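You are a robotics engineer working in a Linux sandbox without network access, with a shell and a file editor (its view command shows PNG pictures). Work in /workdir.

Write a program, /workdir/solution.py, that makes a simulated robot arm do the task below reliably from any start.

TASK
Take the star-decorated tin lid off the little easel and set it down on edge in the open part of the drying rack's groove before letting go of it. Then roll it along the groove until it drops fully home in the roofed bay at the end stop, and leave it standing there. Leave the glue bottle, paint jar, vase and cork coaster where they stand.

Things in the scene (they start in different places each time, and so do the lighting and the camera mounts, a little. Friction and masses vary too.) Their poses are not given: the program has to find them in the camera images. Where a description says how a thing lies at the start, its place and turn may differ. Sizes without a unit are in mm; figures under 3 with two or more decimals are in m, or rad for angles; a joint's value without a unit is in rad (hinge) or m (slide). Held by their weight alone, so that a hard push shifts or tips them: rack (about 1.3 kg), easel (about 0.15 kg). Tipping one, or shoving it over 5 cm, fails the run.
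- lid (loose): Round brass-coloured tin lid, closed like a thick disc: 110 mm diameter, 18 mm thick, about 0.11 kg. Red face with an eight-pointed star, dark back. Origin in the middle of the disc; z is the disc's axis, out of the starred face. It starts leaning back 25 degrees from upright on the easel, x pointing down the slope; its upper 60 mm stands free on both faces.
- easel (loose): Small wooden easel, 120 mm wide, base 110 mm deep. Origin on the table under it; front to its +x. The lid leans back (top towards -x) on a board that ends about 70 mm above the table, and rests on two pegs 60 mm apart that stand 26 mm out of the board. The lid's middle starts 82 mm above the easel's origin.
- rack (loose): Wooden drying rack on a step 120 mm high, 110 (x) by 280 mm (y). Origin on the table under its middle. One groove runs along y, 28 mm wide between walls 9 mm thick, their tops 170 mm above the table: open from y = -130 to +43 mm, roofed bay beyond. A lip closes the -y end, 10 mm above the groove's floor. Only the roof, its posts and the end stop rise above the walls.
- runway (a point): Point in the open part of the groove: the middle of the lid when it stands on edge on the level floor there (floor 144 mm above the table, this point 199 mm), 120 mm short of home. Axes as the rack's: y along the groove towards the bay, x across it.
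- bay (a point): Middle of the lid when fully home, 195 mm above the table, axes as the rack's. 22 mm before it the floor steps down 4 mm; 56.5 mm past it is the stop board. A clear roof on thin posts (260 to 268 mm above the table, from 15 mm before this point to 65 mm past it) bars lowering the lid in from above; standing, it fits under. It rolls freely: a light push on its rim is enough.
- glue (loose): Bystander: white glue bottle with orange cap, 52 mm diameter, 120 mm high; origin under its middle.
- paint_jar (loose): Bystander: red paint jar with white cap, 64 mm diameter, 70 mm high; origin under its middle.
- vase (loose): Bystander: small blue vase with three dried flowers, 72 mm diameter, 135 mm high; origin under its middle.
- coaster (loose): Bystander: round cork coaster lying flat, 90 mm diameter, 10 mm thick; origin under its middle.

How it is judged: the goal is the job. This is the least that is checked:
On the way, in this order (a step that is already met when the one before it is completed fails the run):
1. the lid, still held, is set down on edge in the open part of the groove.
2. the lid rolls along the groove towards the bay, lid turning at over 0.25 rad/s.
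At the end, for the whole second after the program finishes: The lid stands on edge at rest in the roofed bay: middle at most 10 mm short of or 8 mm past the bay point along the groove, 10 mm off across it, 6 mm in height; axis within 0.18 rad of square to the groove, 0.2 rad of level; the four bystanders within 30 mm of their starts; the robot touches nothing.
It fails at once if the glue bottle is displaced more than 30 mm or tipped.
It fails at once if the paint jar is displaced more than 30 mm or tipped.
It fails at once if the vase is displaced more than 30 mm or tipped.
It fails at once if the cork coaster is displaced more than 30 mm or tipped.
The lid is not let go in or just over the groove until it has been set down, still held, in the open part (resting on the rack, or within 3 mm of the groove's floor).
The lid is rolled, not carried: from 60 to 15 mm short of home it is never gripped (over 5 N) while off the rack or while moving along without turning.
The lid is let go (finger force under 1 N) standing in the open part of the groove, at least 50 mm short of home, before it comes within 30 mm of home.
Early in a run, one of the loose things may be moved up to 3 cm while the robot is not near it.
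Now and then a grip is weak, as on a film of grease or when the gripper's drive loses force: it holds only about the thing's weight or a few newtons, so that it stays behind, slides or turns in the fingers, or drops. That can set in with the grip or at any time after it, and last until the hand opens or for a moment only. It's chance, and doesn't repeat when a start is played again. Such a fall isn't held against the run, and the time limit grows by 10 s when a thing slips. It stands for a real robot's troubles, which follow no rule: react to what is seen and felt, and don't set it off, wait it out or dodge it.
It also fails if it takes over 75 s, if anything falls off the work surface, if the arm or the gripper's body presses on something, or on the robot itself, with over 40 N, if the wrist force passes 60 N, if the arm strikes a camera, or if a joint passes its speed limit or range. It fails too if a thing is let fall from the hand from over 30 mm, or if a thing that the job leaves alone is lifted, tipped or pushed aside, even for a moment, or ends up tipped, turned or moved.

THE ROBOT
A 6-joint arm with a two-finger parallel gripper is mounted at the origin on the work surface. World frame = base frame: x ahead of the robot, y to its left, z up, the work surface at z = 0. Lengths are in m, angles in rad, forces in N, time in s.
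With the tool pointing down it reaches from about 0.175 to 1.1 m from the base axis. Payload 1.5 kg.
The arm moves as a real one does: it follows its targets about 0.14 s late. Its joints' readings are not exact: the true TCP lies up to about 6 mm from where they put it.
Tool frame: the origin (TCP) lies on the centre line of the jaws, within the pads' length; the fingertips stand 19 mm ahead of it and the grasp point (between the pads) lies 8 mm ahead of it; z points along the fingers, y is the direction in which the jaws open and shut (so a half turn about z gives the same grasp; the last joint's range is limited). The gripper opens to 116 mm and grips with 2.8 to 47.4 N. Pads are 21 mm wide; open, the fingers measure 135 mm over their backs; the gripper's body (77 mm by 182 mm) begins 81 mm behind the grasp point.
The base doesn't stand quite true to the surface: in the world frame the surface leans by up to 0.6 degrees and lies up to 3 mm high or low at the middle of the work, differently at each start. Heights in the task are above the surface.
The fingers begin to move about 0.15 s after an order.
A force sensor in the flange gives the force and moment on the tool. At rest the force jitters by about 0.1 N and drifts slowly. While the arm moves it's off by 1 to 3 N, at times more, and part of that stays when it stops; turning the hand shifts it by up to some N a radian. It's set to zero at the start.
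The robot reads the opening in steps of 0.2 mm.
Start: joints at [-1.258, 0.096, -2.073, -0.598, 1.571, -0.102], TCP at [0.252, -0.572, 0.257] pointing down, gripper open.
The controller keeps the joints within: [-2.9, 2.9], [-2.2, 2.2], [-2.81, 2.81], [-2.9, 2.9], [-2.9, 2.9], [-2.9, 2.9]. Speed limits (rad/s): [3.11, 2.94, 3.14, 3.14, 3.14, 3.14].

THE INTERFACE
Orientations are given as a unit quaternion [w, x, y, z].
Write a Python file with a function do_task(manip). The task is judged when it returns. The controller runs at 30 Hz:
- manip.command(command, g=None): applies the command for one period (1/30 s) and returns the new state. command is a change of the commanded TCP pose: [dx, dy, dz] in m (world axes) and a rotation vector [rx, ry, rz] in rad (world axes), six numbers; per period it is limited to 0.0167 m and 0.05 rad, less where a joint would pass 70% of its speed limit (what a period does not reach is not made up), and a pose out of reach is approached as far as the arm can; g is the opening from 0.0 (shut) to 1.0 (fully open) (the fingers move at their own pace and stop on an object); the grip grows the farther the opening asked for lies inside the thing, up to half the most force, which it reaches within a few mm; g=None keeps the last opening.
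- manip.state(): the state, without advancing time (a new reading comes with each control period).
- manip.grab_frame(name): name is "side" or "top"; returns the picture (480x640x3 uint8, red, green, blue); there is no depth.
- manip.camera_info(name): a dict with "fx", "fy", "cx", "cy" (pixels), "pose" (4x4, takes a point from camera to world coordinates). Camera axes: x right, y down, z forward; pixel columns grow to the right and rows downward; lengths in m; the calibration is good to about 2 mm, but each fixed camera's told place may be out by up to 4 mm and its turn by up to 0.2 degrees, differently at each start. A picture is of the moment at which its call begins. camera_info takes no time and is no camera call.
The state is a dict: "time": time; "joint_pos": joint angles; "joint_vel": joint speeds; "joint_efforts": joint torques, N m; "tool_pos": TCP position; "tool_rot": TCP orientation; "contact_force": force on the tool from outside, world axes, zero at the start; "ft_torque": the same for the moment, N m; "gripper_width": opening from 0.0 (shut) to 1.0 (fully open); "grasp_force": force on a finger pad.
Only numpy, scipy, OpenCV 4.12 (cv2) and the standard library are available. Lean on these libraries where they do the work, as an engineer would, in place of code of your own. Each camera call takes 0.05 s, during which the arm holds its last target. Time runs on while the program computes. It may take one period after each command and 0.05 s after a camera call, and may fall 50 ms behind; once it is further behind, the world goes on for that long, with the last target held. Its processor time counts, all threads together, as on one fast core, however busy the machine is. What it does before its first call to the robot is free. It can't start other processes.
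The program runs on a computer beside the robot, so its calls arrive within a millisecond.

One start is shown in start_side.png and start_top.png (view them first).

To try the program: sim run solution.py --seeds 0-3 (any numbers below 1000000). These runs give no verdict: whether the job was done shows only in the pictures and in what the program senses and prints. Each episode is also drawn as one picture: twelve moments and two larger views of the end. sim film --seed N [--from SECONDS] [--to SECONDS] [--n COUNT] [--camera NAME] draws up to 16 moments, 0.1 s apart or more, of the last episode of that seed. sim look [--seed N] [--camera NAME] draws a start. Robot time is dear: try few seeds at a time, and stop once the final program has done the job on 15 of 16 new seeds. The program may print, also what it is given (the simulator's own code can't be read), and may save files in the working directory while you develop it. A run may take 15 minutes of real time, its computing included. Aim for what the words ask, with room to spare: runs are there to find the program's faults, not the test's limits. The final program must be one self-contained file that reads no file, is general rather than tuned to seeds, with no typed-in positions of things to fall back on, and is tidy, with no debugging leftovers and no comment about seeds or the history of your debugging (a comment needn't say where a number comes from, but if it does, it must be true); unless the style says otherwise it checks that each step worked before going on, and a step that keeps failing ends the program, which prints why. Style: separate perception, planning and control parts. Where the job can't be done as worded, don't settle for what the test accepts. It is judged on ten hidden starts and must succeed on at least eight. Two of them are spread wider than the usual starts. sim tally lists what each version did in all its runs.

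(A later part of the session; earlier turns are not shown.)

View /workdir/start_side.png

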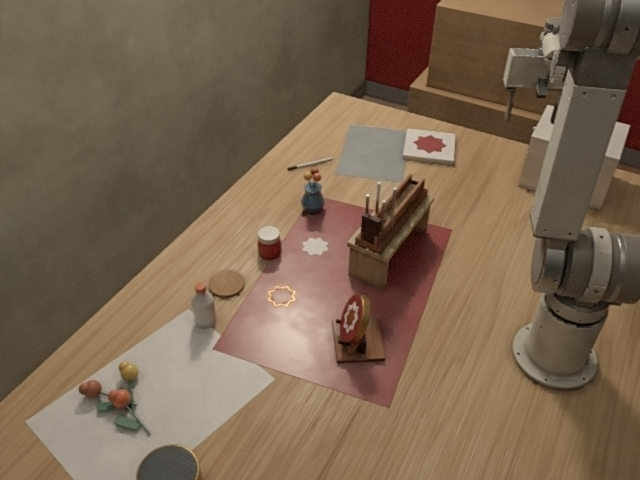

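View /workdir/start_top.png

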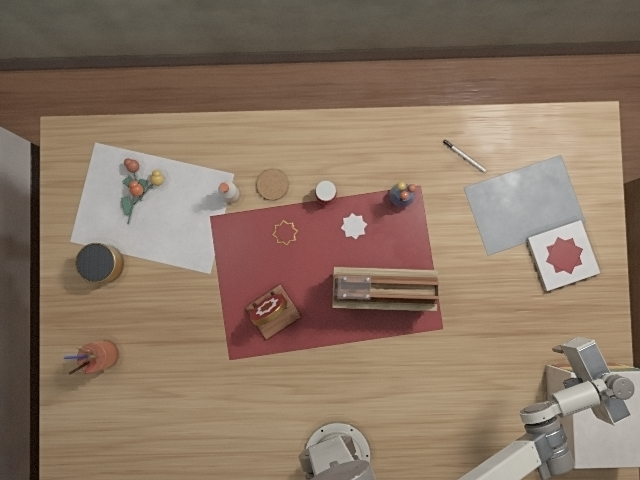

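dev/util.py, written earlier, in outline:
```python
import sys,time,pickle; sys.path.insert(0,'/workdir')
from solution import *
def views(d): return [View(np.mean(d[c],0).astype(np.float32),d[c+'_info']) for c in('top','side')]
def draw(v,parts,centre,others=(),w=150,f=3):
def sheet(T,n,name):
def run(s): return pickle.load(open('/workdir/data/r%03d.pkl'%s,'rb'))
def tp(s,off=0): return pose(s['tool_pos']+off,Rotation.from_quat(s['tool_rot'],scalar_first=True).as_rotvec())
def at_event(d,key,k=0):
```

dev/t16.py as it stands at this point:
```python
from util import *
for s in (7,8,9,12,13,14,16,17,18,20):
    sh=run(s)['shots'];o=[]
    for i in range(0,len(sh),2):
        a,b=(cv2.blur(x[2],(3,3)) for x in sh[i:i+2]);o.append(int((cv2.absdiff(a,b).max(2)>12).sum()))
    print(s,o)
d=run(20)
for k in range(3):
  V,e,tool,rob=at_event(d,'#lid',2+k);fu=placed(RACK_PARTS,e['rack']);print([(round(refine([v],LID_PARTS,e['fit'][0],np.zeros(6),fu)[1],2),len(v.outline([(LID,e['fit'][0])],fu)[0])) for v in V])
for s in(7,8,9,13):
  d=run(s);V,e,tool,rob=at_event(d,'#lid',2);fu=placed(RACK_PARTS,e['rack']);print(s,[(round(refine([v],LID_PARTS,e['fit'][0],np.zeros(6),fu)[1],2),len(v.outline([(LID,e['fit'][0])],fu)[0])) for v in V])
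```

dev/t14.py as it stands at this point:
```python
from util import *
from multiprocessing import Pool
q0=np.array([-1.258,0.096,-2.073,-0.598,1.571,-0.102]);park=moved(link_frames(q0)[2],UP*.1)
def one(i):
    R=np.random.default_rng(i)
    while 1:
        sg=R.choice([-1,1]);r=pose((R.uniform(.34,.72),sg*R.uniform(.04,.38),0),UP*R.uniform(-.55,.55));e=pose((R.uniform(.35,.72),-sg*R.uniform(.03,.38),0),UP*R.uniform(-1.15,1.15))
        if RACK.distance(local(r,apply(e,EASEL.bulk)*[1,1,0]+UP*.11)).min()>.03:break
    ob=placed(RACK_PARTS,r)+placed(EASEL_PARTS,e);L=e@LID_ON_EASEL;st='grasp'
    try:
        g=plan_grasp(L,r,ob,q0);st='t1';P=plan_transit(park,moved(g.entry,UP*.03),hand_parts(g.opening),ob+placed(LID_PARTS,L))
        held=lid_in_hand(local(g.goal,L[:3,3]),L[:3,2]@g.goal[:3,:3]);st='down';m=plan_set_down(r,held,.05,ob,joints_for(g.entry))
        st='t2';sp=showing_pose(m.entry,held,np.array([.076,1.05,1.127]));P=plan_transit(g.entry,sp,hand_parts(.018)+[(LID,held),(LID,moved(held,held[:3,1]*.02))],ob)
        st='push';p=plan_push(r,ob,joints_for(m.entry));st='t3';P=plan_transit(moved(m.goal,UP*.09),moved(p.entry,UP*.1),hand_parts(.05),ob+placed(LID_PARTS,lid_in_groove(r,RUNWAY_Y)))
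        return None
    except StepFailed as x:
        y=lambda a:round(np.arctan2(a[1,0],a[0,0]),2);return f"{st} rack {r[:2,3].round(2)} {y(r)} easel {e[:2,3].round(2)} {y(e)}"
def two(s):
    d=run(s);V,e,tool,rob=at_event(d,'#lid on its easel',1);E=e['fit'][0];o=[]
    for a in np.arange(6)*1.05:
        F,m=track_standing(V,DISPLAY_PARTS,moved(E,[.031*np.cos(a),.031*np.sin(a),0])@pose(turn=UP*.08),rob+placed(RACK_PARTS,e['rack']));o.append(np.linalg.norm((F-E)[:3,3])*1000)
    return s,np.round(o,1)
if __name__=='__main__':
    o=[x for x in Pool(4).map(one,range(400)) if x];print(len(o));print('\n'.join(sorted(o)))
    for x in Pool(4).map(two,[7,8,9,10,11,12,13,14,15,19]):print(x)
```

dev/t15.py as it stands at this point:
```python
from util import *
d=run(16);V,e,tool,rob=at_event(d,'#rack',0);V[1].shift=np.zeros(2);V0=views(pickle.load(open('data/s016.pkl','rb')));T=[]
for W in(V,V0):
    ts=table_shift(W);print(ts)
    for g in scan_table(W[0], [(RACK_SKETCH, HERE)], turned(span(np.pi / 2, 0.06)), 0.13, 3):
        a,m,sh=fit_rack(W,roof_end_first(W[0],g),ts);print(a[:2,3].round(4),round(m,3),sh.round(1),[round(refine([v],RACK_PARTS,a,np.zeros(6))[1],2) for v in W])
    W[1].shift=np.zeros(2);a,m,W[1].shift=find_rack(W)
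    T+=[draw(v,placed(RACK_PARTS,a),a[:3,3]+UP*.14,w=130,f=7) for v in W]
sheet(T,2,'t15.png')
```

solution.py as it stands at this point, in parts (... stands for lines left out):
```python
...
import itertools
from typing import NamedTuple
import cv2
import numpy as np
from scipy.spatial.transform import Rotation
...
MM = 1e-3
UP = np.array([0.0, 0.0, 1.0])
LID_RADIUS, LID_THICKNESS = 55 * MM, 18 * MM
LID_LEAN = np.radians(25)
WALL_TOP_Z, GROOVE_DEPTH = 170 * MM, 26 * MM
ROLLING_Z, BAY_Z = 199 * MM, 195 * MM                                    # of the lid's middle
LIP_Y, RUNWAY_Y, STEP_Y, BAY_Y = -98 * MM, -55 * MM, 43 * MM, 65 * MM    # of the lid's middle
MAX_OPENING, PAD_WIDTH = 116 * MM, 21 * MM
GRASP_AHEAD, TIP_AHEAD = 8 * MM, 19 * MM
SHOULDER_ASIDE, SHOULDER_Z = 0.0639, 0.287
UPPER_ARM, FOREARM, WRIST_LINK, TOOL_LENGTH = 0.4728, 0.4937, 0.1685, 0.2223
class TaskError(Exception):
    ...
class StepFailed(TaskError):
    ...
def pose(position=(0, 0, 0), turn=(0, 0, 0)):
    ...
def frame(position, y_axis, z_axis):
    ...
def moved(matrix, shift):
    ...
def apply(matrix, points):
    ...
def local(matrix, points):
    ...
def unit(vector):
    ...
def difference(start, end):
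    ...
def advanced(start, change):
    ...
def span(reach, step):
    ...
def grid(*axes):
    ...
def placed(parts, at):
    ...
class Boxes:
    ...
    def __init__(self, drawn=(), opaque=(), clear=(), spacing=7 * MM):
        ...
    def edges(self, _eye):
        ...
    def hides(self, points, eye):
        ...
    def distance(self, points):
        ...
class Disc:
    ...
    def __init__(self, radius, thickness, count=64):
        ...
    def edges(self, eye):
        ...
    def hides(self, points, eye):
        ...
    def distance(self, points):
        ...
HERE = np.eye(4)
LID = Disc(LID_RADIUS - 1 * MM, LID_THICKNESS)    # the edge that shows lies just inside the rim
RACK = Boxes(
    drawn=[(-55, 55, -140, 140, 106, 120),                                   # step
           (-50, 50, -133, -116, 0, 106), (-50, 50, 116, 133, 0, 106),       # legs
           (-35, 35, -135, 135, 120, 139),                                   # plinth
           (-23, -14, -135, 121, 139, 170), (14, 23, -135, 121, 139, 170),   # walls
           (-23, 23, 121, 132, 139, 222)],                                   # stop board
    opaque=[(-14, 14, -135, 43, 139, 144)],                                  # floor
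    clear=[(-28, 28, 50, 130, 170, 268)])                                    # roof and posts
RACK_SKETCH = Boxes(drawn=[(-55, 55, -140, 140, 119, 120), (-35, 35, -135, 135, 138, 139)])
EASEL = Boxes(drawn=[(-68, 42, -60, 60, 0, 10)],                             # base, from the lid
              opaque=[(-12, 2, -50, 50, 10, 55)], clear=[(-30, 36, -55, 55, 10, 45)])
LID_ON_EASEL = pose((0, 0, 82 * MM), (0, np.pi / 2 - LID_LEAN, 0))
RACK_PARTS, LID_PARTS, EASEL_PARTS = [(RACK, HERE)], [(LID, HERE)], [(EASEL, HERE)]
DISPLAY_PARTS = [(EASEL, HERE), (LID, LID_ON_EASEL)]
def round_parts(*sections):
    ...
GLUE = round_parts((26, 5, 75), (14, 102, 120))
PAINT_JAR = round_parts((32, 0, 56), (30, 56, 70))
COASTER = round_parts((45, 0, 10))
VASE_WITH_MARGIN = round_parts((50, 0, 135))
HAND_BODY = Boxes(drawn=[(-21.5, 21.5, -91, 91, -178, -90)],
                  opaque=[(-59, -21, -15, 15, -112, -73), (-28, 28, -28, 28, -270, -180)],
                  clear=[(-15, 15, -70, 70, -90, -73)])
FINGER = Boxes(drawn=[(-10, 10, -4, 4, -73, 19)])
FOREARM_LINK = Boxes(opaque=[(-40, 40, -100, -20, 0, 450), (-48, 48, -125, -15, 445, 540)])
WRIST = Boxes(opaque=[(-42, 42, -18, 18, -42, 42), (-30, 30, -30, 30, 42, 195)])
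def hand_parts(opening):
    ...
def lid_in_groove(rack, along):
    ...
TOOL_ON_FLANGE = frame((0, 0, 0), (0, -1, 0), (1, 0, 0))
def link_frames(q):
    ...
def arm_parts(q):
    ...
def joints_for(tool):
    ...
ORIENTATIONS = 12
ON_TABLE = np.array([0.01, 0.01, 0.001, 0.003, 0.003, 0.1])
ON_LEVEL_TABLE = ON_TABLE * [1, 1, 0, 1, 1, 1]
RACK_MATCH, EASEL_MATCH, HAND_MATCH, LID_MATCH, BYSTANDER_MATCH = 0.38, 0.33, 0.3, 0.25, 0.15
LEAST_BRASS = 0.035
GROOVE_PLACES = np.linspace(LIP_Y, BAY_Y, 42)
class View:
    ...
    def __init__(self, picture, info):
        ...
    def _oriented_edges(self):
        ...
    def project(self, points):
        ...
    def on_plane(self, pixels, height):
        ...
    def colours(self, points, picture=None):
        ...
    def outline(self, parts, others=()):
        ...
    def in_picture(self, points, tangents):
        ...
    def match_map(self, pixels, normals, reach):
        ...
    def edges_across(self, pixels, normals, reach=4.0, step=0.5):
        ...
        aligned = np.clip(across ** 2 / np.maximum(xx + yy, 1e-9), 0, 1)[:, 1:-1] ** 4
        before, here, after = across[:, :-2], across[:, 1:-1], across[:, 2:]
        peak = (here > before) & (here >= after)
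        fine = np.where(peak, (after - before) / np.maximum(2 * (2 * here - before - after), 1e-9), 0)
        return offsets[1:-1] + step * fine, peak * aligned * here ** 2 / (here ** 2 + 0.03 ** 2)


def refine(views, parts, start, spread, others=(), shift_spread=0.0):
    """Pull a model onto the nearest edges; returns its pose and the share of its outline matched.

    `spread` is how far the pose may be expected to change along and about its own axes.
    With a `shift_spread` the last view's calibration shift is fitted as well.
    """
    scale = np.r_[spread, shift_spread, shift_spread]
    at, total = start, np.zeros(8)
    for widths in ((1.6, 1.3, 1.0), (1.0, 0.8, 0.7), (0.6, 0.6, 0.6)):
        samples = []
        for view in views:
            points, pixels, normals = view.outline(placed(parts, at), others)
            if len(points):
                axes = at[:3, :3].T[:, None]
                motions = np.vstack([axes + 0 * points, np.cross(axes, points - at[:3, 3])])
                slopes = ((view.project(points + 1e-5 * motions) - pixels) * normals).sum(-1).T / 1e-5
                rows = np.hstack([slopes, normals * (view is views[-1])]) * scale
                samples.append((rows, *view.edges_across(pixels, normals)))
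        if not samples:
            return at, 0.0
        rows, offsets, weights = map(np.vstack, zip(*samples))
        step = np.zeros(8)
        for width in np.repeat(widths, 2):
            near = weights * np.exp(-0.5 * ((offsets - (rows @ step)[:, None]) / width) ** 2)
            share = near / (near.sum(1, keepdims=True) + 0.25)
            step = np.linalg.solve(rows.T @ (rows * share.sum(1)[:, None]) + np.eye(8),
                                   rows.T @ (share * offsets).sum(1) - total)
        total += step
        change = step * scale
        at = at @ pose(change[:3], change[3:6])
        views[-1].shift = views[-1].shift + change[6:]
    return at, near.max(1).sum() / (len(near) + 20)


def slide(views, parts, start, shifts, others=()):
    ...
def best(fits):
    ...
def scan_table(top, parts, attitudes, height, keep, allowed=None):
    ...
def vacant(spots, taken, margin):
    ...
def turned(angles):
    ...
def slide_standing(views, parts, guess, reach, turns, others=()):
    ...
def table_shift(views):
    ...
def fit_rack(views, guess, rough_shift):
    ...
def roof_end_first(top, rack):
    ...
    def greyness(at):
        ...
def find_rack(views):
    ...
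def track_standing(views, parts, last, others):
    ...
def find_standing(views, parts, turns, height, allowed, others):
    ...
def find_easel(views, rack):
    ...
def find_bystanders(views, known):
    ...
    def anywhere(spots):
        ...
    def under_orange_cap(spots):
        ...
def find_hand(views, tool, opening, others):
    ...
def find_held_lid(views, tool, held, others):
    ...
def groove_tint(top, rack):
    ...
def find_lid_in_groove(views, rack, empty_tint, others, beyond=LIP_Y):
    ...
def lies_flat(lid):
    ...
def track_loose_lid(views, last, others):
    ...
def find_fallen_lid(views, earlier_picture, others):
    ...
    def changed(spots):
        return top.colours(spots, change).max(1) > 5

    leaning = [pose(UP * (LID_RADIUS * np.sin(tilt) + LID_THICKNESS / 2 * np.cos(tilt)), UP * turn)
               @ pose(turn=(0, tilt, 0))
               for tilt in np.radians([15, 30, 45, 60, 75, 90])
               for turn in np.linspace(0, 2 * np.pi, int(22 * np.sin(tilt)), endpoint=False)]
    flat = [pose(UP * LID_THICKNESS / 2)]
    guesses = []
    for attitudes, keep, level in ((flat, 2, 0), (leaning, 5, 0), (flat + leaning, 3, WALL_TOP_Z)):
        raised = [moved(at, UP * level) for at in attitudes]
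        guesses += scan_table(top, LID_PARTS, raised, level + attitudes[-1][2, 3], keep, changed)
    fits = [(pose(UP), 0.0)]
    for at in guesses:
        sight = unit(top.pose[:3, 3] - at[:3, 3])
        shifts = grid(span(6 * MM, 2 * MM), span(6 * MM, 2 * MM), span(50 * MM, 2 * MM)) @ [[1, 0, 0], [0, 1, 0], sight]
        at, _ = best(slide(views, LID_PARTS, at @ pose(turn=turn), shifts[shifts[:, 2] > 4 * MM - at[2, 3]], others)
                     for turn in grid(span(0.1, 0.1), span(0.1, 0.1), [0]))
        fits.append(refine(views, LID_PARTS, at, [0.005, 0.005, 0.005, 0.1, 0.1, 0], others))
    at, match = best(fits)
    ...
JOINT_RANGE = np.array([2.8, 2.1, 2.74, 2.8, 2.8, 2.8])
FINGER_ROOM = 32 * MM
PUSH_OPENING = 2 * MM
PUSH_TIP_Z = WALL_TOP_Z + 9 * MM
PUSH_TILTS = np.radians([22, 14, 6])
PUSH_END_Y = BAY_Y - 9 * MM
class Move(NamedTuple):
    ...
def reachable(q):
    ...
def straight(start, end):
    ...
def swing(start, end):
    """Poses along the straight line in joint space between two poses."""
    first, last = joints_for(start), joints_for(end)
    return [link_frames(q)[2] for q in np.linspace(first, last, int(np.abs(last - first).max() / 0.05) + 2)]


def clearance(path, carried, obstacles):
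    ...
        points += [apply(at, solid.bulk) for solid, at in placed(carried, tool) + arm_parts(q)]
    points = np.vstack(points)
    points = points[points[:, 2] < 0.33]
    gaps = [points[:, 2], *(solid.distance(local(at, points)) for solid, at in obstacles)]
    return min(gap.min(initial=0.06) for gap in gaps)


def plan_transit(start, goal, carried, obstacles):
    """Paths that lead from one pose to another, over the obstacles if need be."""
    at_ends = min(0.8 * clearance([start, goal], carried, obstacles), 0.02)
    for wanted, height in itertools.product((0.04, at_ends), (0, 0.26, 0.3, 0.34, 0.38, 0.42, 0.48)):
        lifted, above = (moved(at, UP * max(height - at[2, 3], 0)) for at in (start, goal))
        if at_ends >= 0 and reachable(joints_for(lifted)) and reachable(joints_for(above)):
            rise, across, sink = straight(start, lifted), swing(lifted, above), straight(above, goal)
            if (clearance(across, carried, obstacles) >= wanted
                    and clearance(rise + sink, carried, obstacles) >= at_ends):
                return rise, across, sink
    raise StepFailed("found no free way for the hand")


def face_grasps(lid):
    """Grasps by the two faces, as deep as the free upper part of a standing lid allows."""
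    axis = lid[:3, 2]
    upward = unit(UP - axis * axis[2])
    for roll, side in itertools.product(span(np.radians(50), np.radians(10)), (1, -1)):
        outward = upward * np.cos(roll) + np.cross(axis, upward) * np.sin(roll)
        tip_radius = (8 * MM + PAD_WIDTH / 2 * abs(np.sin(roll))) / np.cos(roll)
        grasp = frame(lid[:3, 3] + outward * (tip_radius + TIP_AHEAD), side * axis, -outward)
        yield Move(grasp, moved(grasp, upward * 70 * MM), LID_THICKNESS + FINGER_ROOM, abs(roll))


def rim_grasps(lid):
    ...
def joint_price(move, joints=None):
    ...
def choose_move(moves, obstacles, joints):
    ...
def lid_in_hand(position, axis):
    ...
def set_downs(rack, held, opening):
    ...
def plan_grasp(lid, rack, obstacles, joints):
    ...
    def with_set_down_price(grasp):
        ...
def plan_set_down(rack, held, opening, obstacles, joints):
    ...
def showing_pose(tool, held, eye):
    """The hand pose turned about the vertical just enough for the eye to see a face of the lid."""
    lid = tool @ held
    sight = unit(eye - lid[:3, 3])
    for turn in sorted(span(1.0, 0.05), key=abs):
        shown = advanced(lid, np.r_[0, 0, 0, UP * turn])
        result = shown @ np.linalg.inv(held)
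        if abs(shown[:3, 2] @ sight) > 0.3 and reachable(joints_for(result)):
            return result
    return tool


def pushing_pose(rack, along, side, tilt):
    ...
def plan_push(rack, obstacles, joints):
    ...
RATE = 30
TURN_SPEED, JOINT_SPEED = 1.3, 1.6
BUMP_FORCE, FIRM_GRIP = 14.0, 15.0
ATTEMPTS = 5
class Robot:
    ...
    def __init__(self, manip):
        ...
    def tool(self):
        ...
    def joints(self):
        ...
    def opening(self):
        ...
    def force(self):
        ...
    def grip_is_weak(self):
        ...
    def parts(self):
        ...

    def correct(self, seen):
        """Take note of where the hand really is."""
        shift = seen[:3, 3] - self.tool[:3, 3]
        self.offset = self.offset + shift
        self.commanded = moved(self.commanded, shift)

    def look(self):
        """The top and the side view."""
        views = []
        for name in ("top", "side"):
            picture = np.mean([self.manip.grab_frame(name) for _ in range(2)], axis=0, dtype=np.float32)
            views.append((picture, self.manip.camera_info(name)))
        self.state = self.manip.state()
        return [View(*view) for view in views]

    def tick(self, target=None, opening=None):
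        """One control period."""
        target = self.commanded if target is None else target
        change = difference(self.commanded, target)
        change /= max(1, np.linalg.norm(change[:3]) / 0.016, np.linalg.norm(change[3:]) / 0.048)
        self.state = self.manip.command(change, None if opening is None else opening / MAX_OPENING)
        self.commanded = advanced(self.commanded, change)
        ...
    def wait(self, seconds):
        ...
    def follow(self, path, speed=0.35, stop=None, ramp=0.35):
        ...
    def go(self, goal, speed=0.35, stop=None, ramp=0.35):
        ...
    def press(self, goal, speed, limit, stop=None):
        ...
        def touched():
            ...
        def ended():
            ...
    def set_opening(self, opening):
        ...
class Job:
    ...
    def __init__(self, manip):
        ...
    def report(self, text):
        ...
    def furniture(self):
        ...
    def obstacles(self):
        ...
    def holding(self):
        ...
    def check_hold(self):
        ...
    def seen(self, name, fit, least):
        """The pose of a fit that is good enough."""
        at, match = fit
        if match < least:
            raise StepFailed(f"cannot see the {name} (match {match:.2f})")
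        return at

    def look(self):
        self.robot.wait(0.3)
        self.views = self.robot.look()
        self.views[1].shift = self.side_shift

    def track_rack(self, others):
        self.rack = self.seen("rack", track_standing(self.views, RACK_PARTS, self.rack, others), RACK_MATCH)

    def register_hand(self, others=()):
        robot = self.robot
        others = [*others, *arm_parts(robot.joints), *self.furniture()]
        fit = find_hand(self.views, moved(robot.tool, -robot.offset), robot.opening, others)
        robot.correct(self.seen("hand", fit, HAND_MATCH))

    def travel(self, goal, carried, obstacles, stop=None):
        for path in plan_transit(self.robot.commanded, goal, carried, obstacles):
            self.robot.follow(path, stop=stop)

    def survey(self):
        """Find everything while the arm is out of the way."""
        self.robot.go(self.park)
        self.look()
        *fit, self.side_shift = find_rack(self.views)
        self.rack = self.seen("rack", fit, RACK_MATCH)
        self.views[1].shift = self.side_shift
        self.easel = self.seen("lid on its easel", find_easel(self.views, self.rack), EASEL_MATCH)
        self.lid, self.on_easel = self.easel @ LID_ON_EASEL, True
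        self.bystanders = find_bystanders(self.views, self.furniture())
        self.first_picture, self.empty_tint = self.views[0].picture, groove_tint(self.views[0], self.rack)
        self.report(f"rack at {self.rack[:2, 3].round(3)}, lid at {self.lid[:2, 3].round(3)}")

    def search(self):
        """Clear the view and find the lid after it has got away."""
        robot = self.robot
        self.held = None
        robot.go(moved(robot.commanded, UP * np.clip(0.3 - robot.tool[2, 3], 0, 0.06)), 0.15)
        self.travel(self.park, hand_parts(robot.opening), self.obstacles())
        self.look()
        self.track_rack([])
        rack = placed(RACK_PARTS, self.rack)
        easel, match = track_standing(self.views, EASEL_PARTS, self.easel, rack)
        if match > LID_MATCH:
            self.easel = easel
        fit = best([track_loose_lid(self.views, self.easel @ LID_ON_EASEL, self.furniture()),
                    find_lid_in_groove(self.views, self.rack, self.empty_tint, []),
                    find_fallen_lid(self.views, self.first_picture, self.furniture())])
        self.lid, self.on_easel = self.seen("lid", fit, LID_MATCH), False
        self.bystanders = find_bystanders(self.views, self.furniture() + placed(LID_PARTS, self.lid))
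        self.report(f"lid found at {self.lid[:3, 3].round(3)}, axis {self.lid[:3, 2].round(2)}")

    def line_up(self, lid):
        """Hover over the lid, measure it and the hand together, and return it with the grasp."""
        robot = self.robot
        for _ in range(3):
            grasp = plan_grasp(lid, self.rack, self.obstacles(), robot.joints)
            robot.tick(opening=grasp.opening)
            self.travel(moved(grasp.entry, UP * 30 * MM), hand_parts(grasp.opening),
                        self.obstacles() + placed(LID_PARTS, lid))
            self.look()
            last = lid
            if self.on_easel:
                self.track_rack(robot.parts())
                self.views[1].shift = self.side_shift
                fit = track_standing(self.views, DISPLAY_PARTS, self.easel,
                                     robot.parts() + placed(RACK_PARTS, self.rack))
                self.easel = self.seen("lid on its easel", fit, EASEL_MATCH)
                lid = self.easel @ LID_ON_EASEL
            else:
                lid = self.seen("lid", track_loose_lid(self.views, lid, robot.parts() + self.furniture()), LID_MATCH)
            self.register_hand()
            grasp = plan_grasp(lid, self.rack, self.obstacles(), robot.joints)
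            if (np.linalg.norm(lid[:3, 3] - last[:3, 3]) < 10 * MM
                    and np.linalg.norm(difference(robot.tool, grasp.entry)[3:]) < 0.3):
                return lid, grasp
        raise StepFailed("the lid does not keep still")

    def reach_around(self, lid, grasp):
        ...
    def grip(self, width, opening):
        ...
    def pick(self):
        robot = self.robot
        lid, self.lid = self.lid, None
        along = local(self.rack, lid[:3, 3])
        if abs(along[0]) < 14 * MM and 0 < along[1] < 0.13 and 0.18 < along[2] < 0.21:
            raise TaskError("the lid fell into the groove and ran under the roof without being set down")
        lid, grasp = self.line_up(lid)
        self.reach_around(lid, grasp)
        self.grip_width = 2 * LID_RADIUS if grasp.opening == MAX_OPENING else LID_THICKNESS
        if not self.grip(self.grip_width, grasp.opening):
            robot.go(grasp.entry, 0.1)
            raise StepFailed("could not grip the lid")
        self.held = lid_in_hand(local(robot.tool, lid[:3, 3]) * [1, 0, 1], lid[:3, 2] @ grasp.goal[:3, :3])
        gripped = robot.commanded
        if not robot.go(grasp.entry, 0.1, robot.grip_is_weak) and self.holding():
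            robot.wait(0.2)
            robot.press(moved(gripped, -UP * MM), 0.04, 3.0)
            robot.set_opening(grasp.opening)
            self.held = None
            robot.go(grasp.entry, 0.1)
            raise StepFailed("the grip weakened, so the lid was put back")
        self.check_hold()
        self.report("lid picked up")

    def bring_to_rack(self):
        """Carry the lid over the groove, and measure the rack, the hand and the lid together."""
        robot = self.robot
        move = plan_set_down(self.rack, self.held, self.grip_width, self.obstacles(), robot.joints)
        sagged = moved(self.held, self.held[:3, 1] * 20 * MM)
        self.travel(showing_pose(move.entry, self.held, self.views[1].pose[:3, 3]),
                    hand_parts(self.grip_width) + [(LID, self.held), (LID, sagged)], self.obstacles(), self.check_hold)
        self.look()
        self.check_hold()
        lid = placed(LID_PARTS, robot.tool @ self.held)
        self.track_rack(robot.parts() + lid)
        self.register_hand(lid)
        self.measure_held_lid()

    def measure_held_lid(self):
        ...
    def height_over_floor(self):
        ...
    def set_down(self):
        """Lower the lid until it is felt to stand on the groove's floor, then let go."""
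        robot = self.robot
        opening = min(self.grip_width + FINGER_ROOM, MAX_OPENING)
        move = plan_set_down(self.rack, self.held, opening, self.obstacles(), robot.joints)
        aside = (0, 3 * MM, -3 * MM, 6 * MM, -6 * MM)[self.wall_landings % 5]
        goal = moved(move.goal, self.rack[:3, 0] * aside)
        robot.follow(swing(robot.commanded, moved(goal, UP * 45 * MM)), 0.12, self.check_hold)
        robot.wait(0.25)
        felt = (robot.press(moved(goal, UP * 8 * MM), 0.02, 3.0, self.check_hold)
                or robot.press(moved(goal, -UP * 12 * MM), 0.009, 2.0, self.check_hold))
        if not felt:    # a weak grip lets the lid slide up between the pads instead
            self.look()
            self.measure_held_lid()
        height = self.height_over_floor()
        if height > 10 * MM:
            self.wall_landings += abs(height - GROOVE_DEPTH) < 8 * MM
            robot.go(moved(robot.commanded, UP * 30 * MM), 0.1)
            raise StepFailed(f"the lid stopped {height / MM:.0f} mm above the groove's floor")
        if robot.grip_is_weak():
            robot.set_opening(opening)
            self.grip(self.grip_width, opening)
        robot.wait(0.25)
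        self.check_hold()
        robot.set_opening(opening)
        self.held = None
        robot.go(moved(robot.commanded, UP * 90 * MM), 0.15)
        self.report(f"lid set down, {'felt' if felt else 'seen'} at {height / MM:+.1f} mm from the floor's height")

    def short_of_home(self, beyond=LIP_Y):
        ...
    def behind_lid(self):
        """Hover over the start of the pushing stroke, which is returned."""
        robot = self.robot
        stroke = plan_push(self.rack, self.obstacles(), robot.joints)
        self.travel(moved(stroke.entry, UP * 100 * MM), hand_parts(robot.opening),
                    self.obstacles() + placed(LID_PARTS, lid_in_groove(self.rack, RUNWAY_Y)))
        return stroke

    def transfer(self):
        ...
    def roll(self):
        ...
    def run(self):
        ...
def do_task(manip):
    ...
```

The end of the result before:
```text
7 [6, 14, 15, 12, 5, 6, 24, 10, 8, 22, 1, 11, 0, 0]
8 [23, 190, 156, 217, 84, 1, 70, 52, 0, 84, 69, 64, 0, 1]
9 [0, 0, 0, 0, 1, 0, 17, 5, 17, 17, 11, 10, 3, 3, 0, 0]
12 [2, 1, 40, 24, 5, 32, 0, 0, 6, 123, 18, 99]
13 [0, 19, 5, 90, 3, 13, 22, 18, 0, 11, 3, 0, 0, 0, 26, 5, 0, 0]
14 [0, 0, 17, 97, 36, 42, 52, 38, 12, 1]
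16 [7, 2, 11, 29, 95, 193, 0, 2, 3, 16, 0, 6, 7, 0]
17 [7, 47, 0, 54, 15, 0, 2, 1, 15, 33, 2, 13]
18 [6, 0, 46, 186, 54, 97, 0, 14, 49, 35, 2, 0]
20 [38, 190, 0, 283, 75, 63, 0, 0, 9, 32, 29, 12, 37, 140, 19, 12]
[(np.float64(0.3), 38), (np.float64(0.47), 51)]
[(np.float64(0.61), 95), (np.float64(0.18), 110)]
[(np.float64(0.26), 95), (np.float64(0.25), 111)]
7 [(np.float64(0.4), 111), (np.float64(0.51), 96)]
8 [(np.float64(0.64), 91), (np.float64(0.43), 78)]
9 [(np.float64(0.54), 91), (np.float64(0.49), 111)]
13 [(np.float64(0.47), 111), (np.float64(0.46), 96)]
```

```bash
cd /workdir; python3 - <<'E'
s=open('/workdir/solution.py').read()
def rep(a,b,new):
    global s
    i=s.index(a);j=s.index(b,i) if b else len(s);s=s[:i]+new+s[j:]
def sub(a,b):
    global s
    assert s.count(a)==1,a
    s=s.replace(a,b)
rep("    def look(self):\n        \"\"\"The top","    def tick",'''    def look(self):
        """The top and the side view, taken again if something moved in between."""
        for _ in range(8):
            shots = [[self.manip.grab_frame(name) for name in CAMERAS] for _ in range(2)]
            if all(same_scene(*pair) for pair in zip(*shots)):
                break
        self.state = self.manip.state()
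        return [View(np.mean(pair, axis=0, dtype=np.float32), self.manip.camera_info(name))
                for name, pair in zip(CAMERAS, zip(*shots))]

''')
sub("RATE = 30\n",'RATE = 30\nCAMERAS = ("top", "side")\n')
sub("def refine(views",'''def same_scene(first, second):
    change = cv2.absdiff(cv2.blur(first, (5, 5)), cv2.blur(second, (5, 5)))
    return np.count_nonzero(change.max(2) > 18) < 60


def refine(views''')
rep("def plan_transit","def face_grasps",'''def bowed(path, bow):
    """The path bent away from the robot's base by `bow` in its middle."""
    return [moved(at, unit(at[:3, 3] * [1, 1, 0]) * bow * np.sin(angle))
            for at, angle in zip(path, np.linspace(0, np.pi, len(path)))]


def plan_transit(start, goal, carried, obstacles, margin):
    """Paths from one pose to another that keep low, going around obstacles rather than over them."""
    at_ends = min(0.8 * clearance([start, goal], carried, obstacles), 0.02)
    for wanted, height in itertools.product((margin, at_ends), (0, 0.26, 0.3, 0.34, 0.38, 0.42, 0.48)):
        lifted, above = (moved(at, UP * max(height - at[2, 3], 0)) for at in (start, goal))
        if at_ends < 0 or clearance([lifted, above], carried, obstacles) < wanted:
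            continue
        rise, direct, sink = straight(start, lifted), swing(lifted, above), straight(above, goal)
        if clearance(rise + sink, carried, obstacles) >= at_ends:
            for across in (bowed(direct, bow) for bow in (0, -0.08, 0.08, -0.14, 0.14)):
                if clearance(across, carried, obstacles) >= wanted:
                    return rise, across, sink
    raise StepFailed("found no free way for the hand")


''')
sub("int(np.abs(last - first).max() / 0.05) + 2","int(np.abs(last - first).max() / 0.06) + 3")
rep("    def travel","    def survey",'''    def travel(self, goal, lid=None):
        """Take the empty hand to a pose, wide of things that may have been moved since they were seen."""
        robot = self.robot
        obstacles = self.obstacles() + ([] if lid is None else placed(LID_PARTS, lid))
        for path in plan_transit(robot.commanded, goal, hand_parts(robot.opening), obstacles, 45 * MM):
            robot.follow(path)

    def carry(self, goal):
        """Take the lid gently to a pose, with room for it to sag in the fingers."""
        robot = self.robot
        sagged = moved(self.held, self.held[:3, 1] * 20 * MM)
        carried = hand_parts(self.grip_width) + [(LID, self.held), (LID, sagged)]
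        for path in plan_transit(robot.commanded, goal, carried, self.obstacles(), 25 * MM):
            robot.follow(path, 0.25, self.check_hold, ramp=0.5)

''')
sub("self.travel(self.park, hand_parts(robot.opening), self.obstacles())","self.travel(self.park)")
rep("            robot.tick(opening=grasp.opening)\n","            self.look()",'''            robot.set_opening(grasp.opening)
            self.travel(moved(grasp.entry, UP * 30 * MM), lid)
''')
rep("        sagged = moved(self.held, self.held[:3, 1] * 20 * MM)\n        self.travel(showing","        self.look()",'''        self.carry(showing_pose(move.entry, self.held, self.views[1].pose[:3, 3]))
''')
rep("        self.travel(moved(stroke.entry, UP * 100 * MM), hand","        return stroke",'''        self.travel(moved(stroke.entry, UP * 100 * MM), lid_in_groove(self.rack, RUNWAY_Y))
''')
sub("@ sight) > 0.3 and","@ sight) > 0.36 and")
sub("if height > 10 * MM:","if height > 14 * MM:")
sub("        fits.append(refine(views, LID_PARTS, at, [0.005, 0.005, 0.005, 0.1, 0.1, 0], others))\n",
"""        at, _ = refine(views, LID_PARTS, at, [0.005, 0.005, 0.005, 0.1, 0.1, 0], others)
        showing = [view for view in views if len(view.outline(placed(LID_PARTS, at), others)[0]) > 50]
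        fits.append((at, min((refine([view], LID_PARTS, at, np.zeros(6), others)[1] for view in showing), default=0)))
""")
open('/workdir/solution.py','w').write(s)
t=open('/workdir/dev/t14.py').read()
t=t.replace("placed(LID_PARTS,L))","placed(LID_PARTS,L),.045)").replace("*.02))],ob)","*.02))],ob,.025);H=max(p[2,3] for p in P[1])").replace("RUNWAY_Y)))\n        return None","RUNWAY_Y)),.045)\n        return 'ok %.2f'%H").replace("print(len(o));print('\\n'.join(sorted(o)))","import collections;print(sorted(collections.Counter(o).items()))").replace("    for x in Pool(4).map(two","    if 0: Pool(4).map(two").replace(":print(x)","")
open('/workdir/dev/t14.py','w').write(t)
E
time OMP_NUM_THREADS=1 python3 dev/t14.py
cat > dev/t16.py <<'E'
from util import *
def n(a,b): return np.count_nonzero(cv2.absdiff(cv2.blur(a,(5,5)),cv2.blur(b,(5,5))).max(2)>18)
for s in (7,8,9,12,13,14,16,17,18,20):
    sh=run(s)['shots'];print(s,[n(sh[i][2],sh[i+1][2]) for i in range(0,len(sh),2)])
a=pickle.load(open('data/s016.pkl','rb'))['side'][0];b=run(16)['shots'][2][2];print(n(a[100:300,250:480],b[100:300,250:480]))
E
python3 dev/t16.py
```

```text
[('ok 0.31', 304), ('ok 0.32', 22), ('ok 0.34', 5), ('ok 0.36', 2), ('ok 0.38', 40), ('ok 0.39', 9), ('ok 0.40', 4), ('ok 0.41', 1), ('ok 0.42', 7), ('ok 0.43', 1), ('ok 0.44', 1), ('push rack [0.34 0.07] -0.47 easel [ 0.44 -0.29] 0.99', 1), ('push rack [0.34 0.12] -0.42 easel [ 0.61 -0.14] 0.17', 1), ('push rack [0.37 0.06] -0.44 easel [ 0.68 -0.15] 0.77', 1), ('push rack [0.39 0.09] -0.54 easel [ 0.43 -0.32] 1.05', 1)]
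7 [np.int64(0), np.int64(0), np.int64(0), np.int64(0), np.int64(0), np.int64(0), np.int64(0), np.int64(0), np.int64(0), np.int64(0), np.int64(0), np.int64(0), np.int64(0), np.int64(0)]
8 [np.int64(0), np.int64(23), np.int64(0), np.int64(0), np.int64(0), np.int64(0), np.int64(0), np.int64(19), np.int64(0), np.int64(0), np.int64(0), np.int64(0), np.int64(0), np.int64(0)]
9 [np.int64(0), np.int64(0), np.int64(0), np.int64(0), np.int64(0), np.int64(0), np.int64(0), np.int64(0), np.int64(0), np.int64(0), np.int64(0), np.int64(0), np.int64(0), np.int64(0), np.int64(0), np.int64(0)]
12 [np.int64(0), np.int64(0), np.int64(0), np.int64(0), np.int64(0), np.int64(0), np.int64(0), np.int64(0), np.int64(0), np.int64(0), np.int64(0), np.int64(0)]
13 [np.int64(0), np.int64(0), np.int64(0), np.int64(0), np.int64(0), np.int64(0), np.int64(0), np.int64(0), np.int64(0), np.int64(0), np.int64(0), np.int64(0), np.int64(0), np.int64(0), np.int64(0), np.int64(0), np.int64(0), np.int64(0)]
14 [np.int64(0), np.int64(0), np.int64(0), np.int64(0), np.int64(0), np.int64(0), np.int64(0), np.int64(0), np.int64(0), np.int64(0)]
16 [np.int64(0), np.int64(0), np.int64(0), np.int64(0), np.int64(0), np.int64(1), np.int64(0), np.int64(0), np.int64(0), np.int64(0), np.int64(0), np.int64(0), np.int64(0), np.int64(0)]
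17 [np.int64(0), np.int64(0), np.int64(0), np.int64(6), np.int64(0), np.int64(0), np.int64(0), np.int64(0), np.int64(0), np.int64(0), np.int64(0), np.int64(0)]
18 [np.int64(0), np.int64(0), np.int64(0), np.int64(7), np.int64(0), np.int64(0), np.int64(0), np.int64(0), np.int64(0), np.int64(0), np.int64(0), np.int64(0)]
20 [np.int64(0), np.int64(28), np.int64(0), np.int64(11), np.int64(0), np.int64(0), np.int64(0), np.int64(0), np.int64(0), np.int64(0), np.int64(0), np.int64(0), np.int64(0), np.int64(0), np.int64(0), np.int64(0)]
4446

real	0m24.119s
user	1m22.667s
sys	0m5.070s
```

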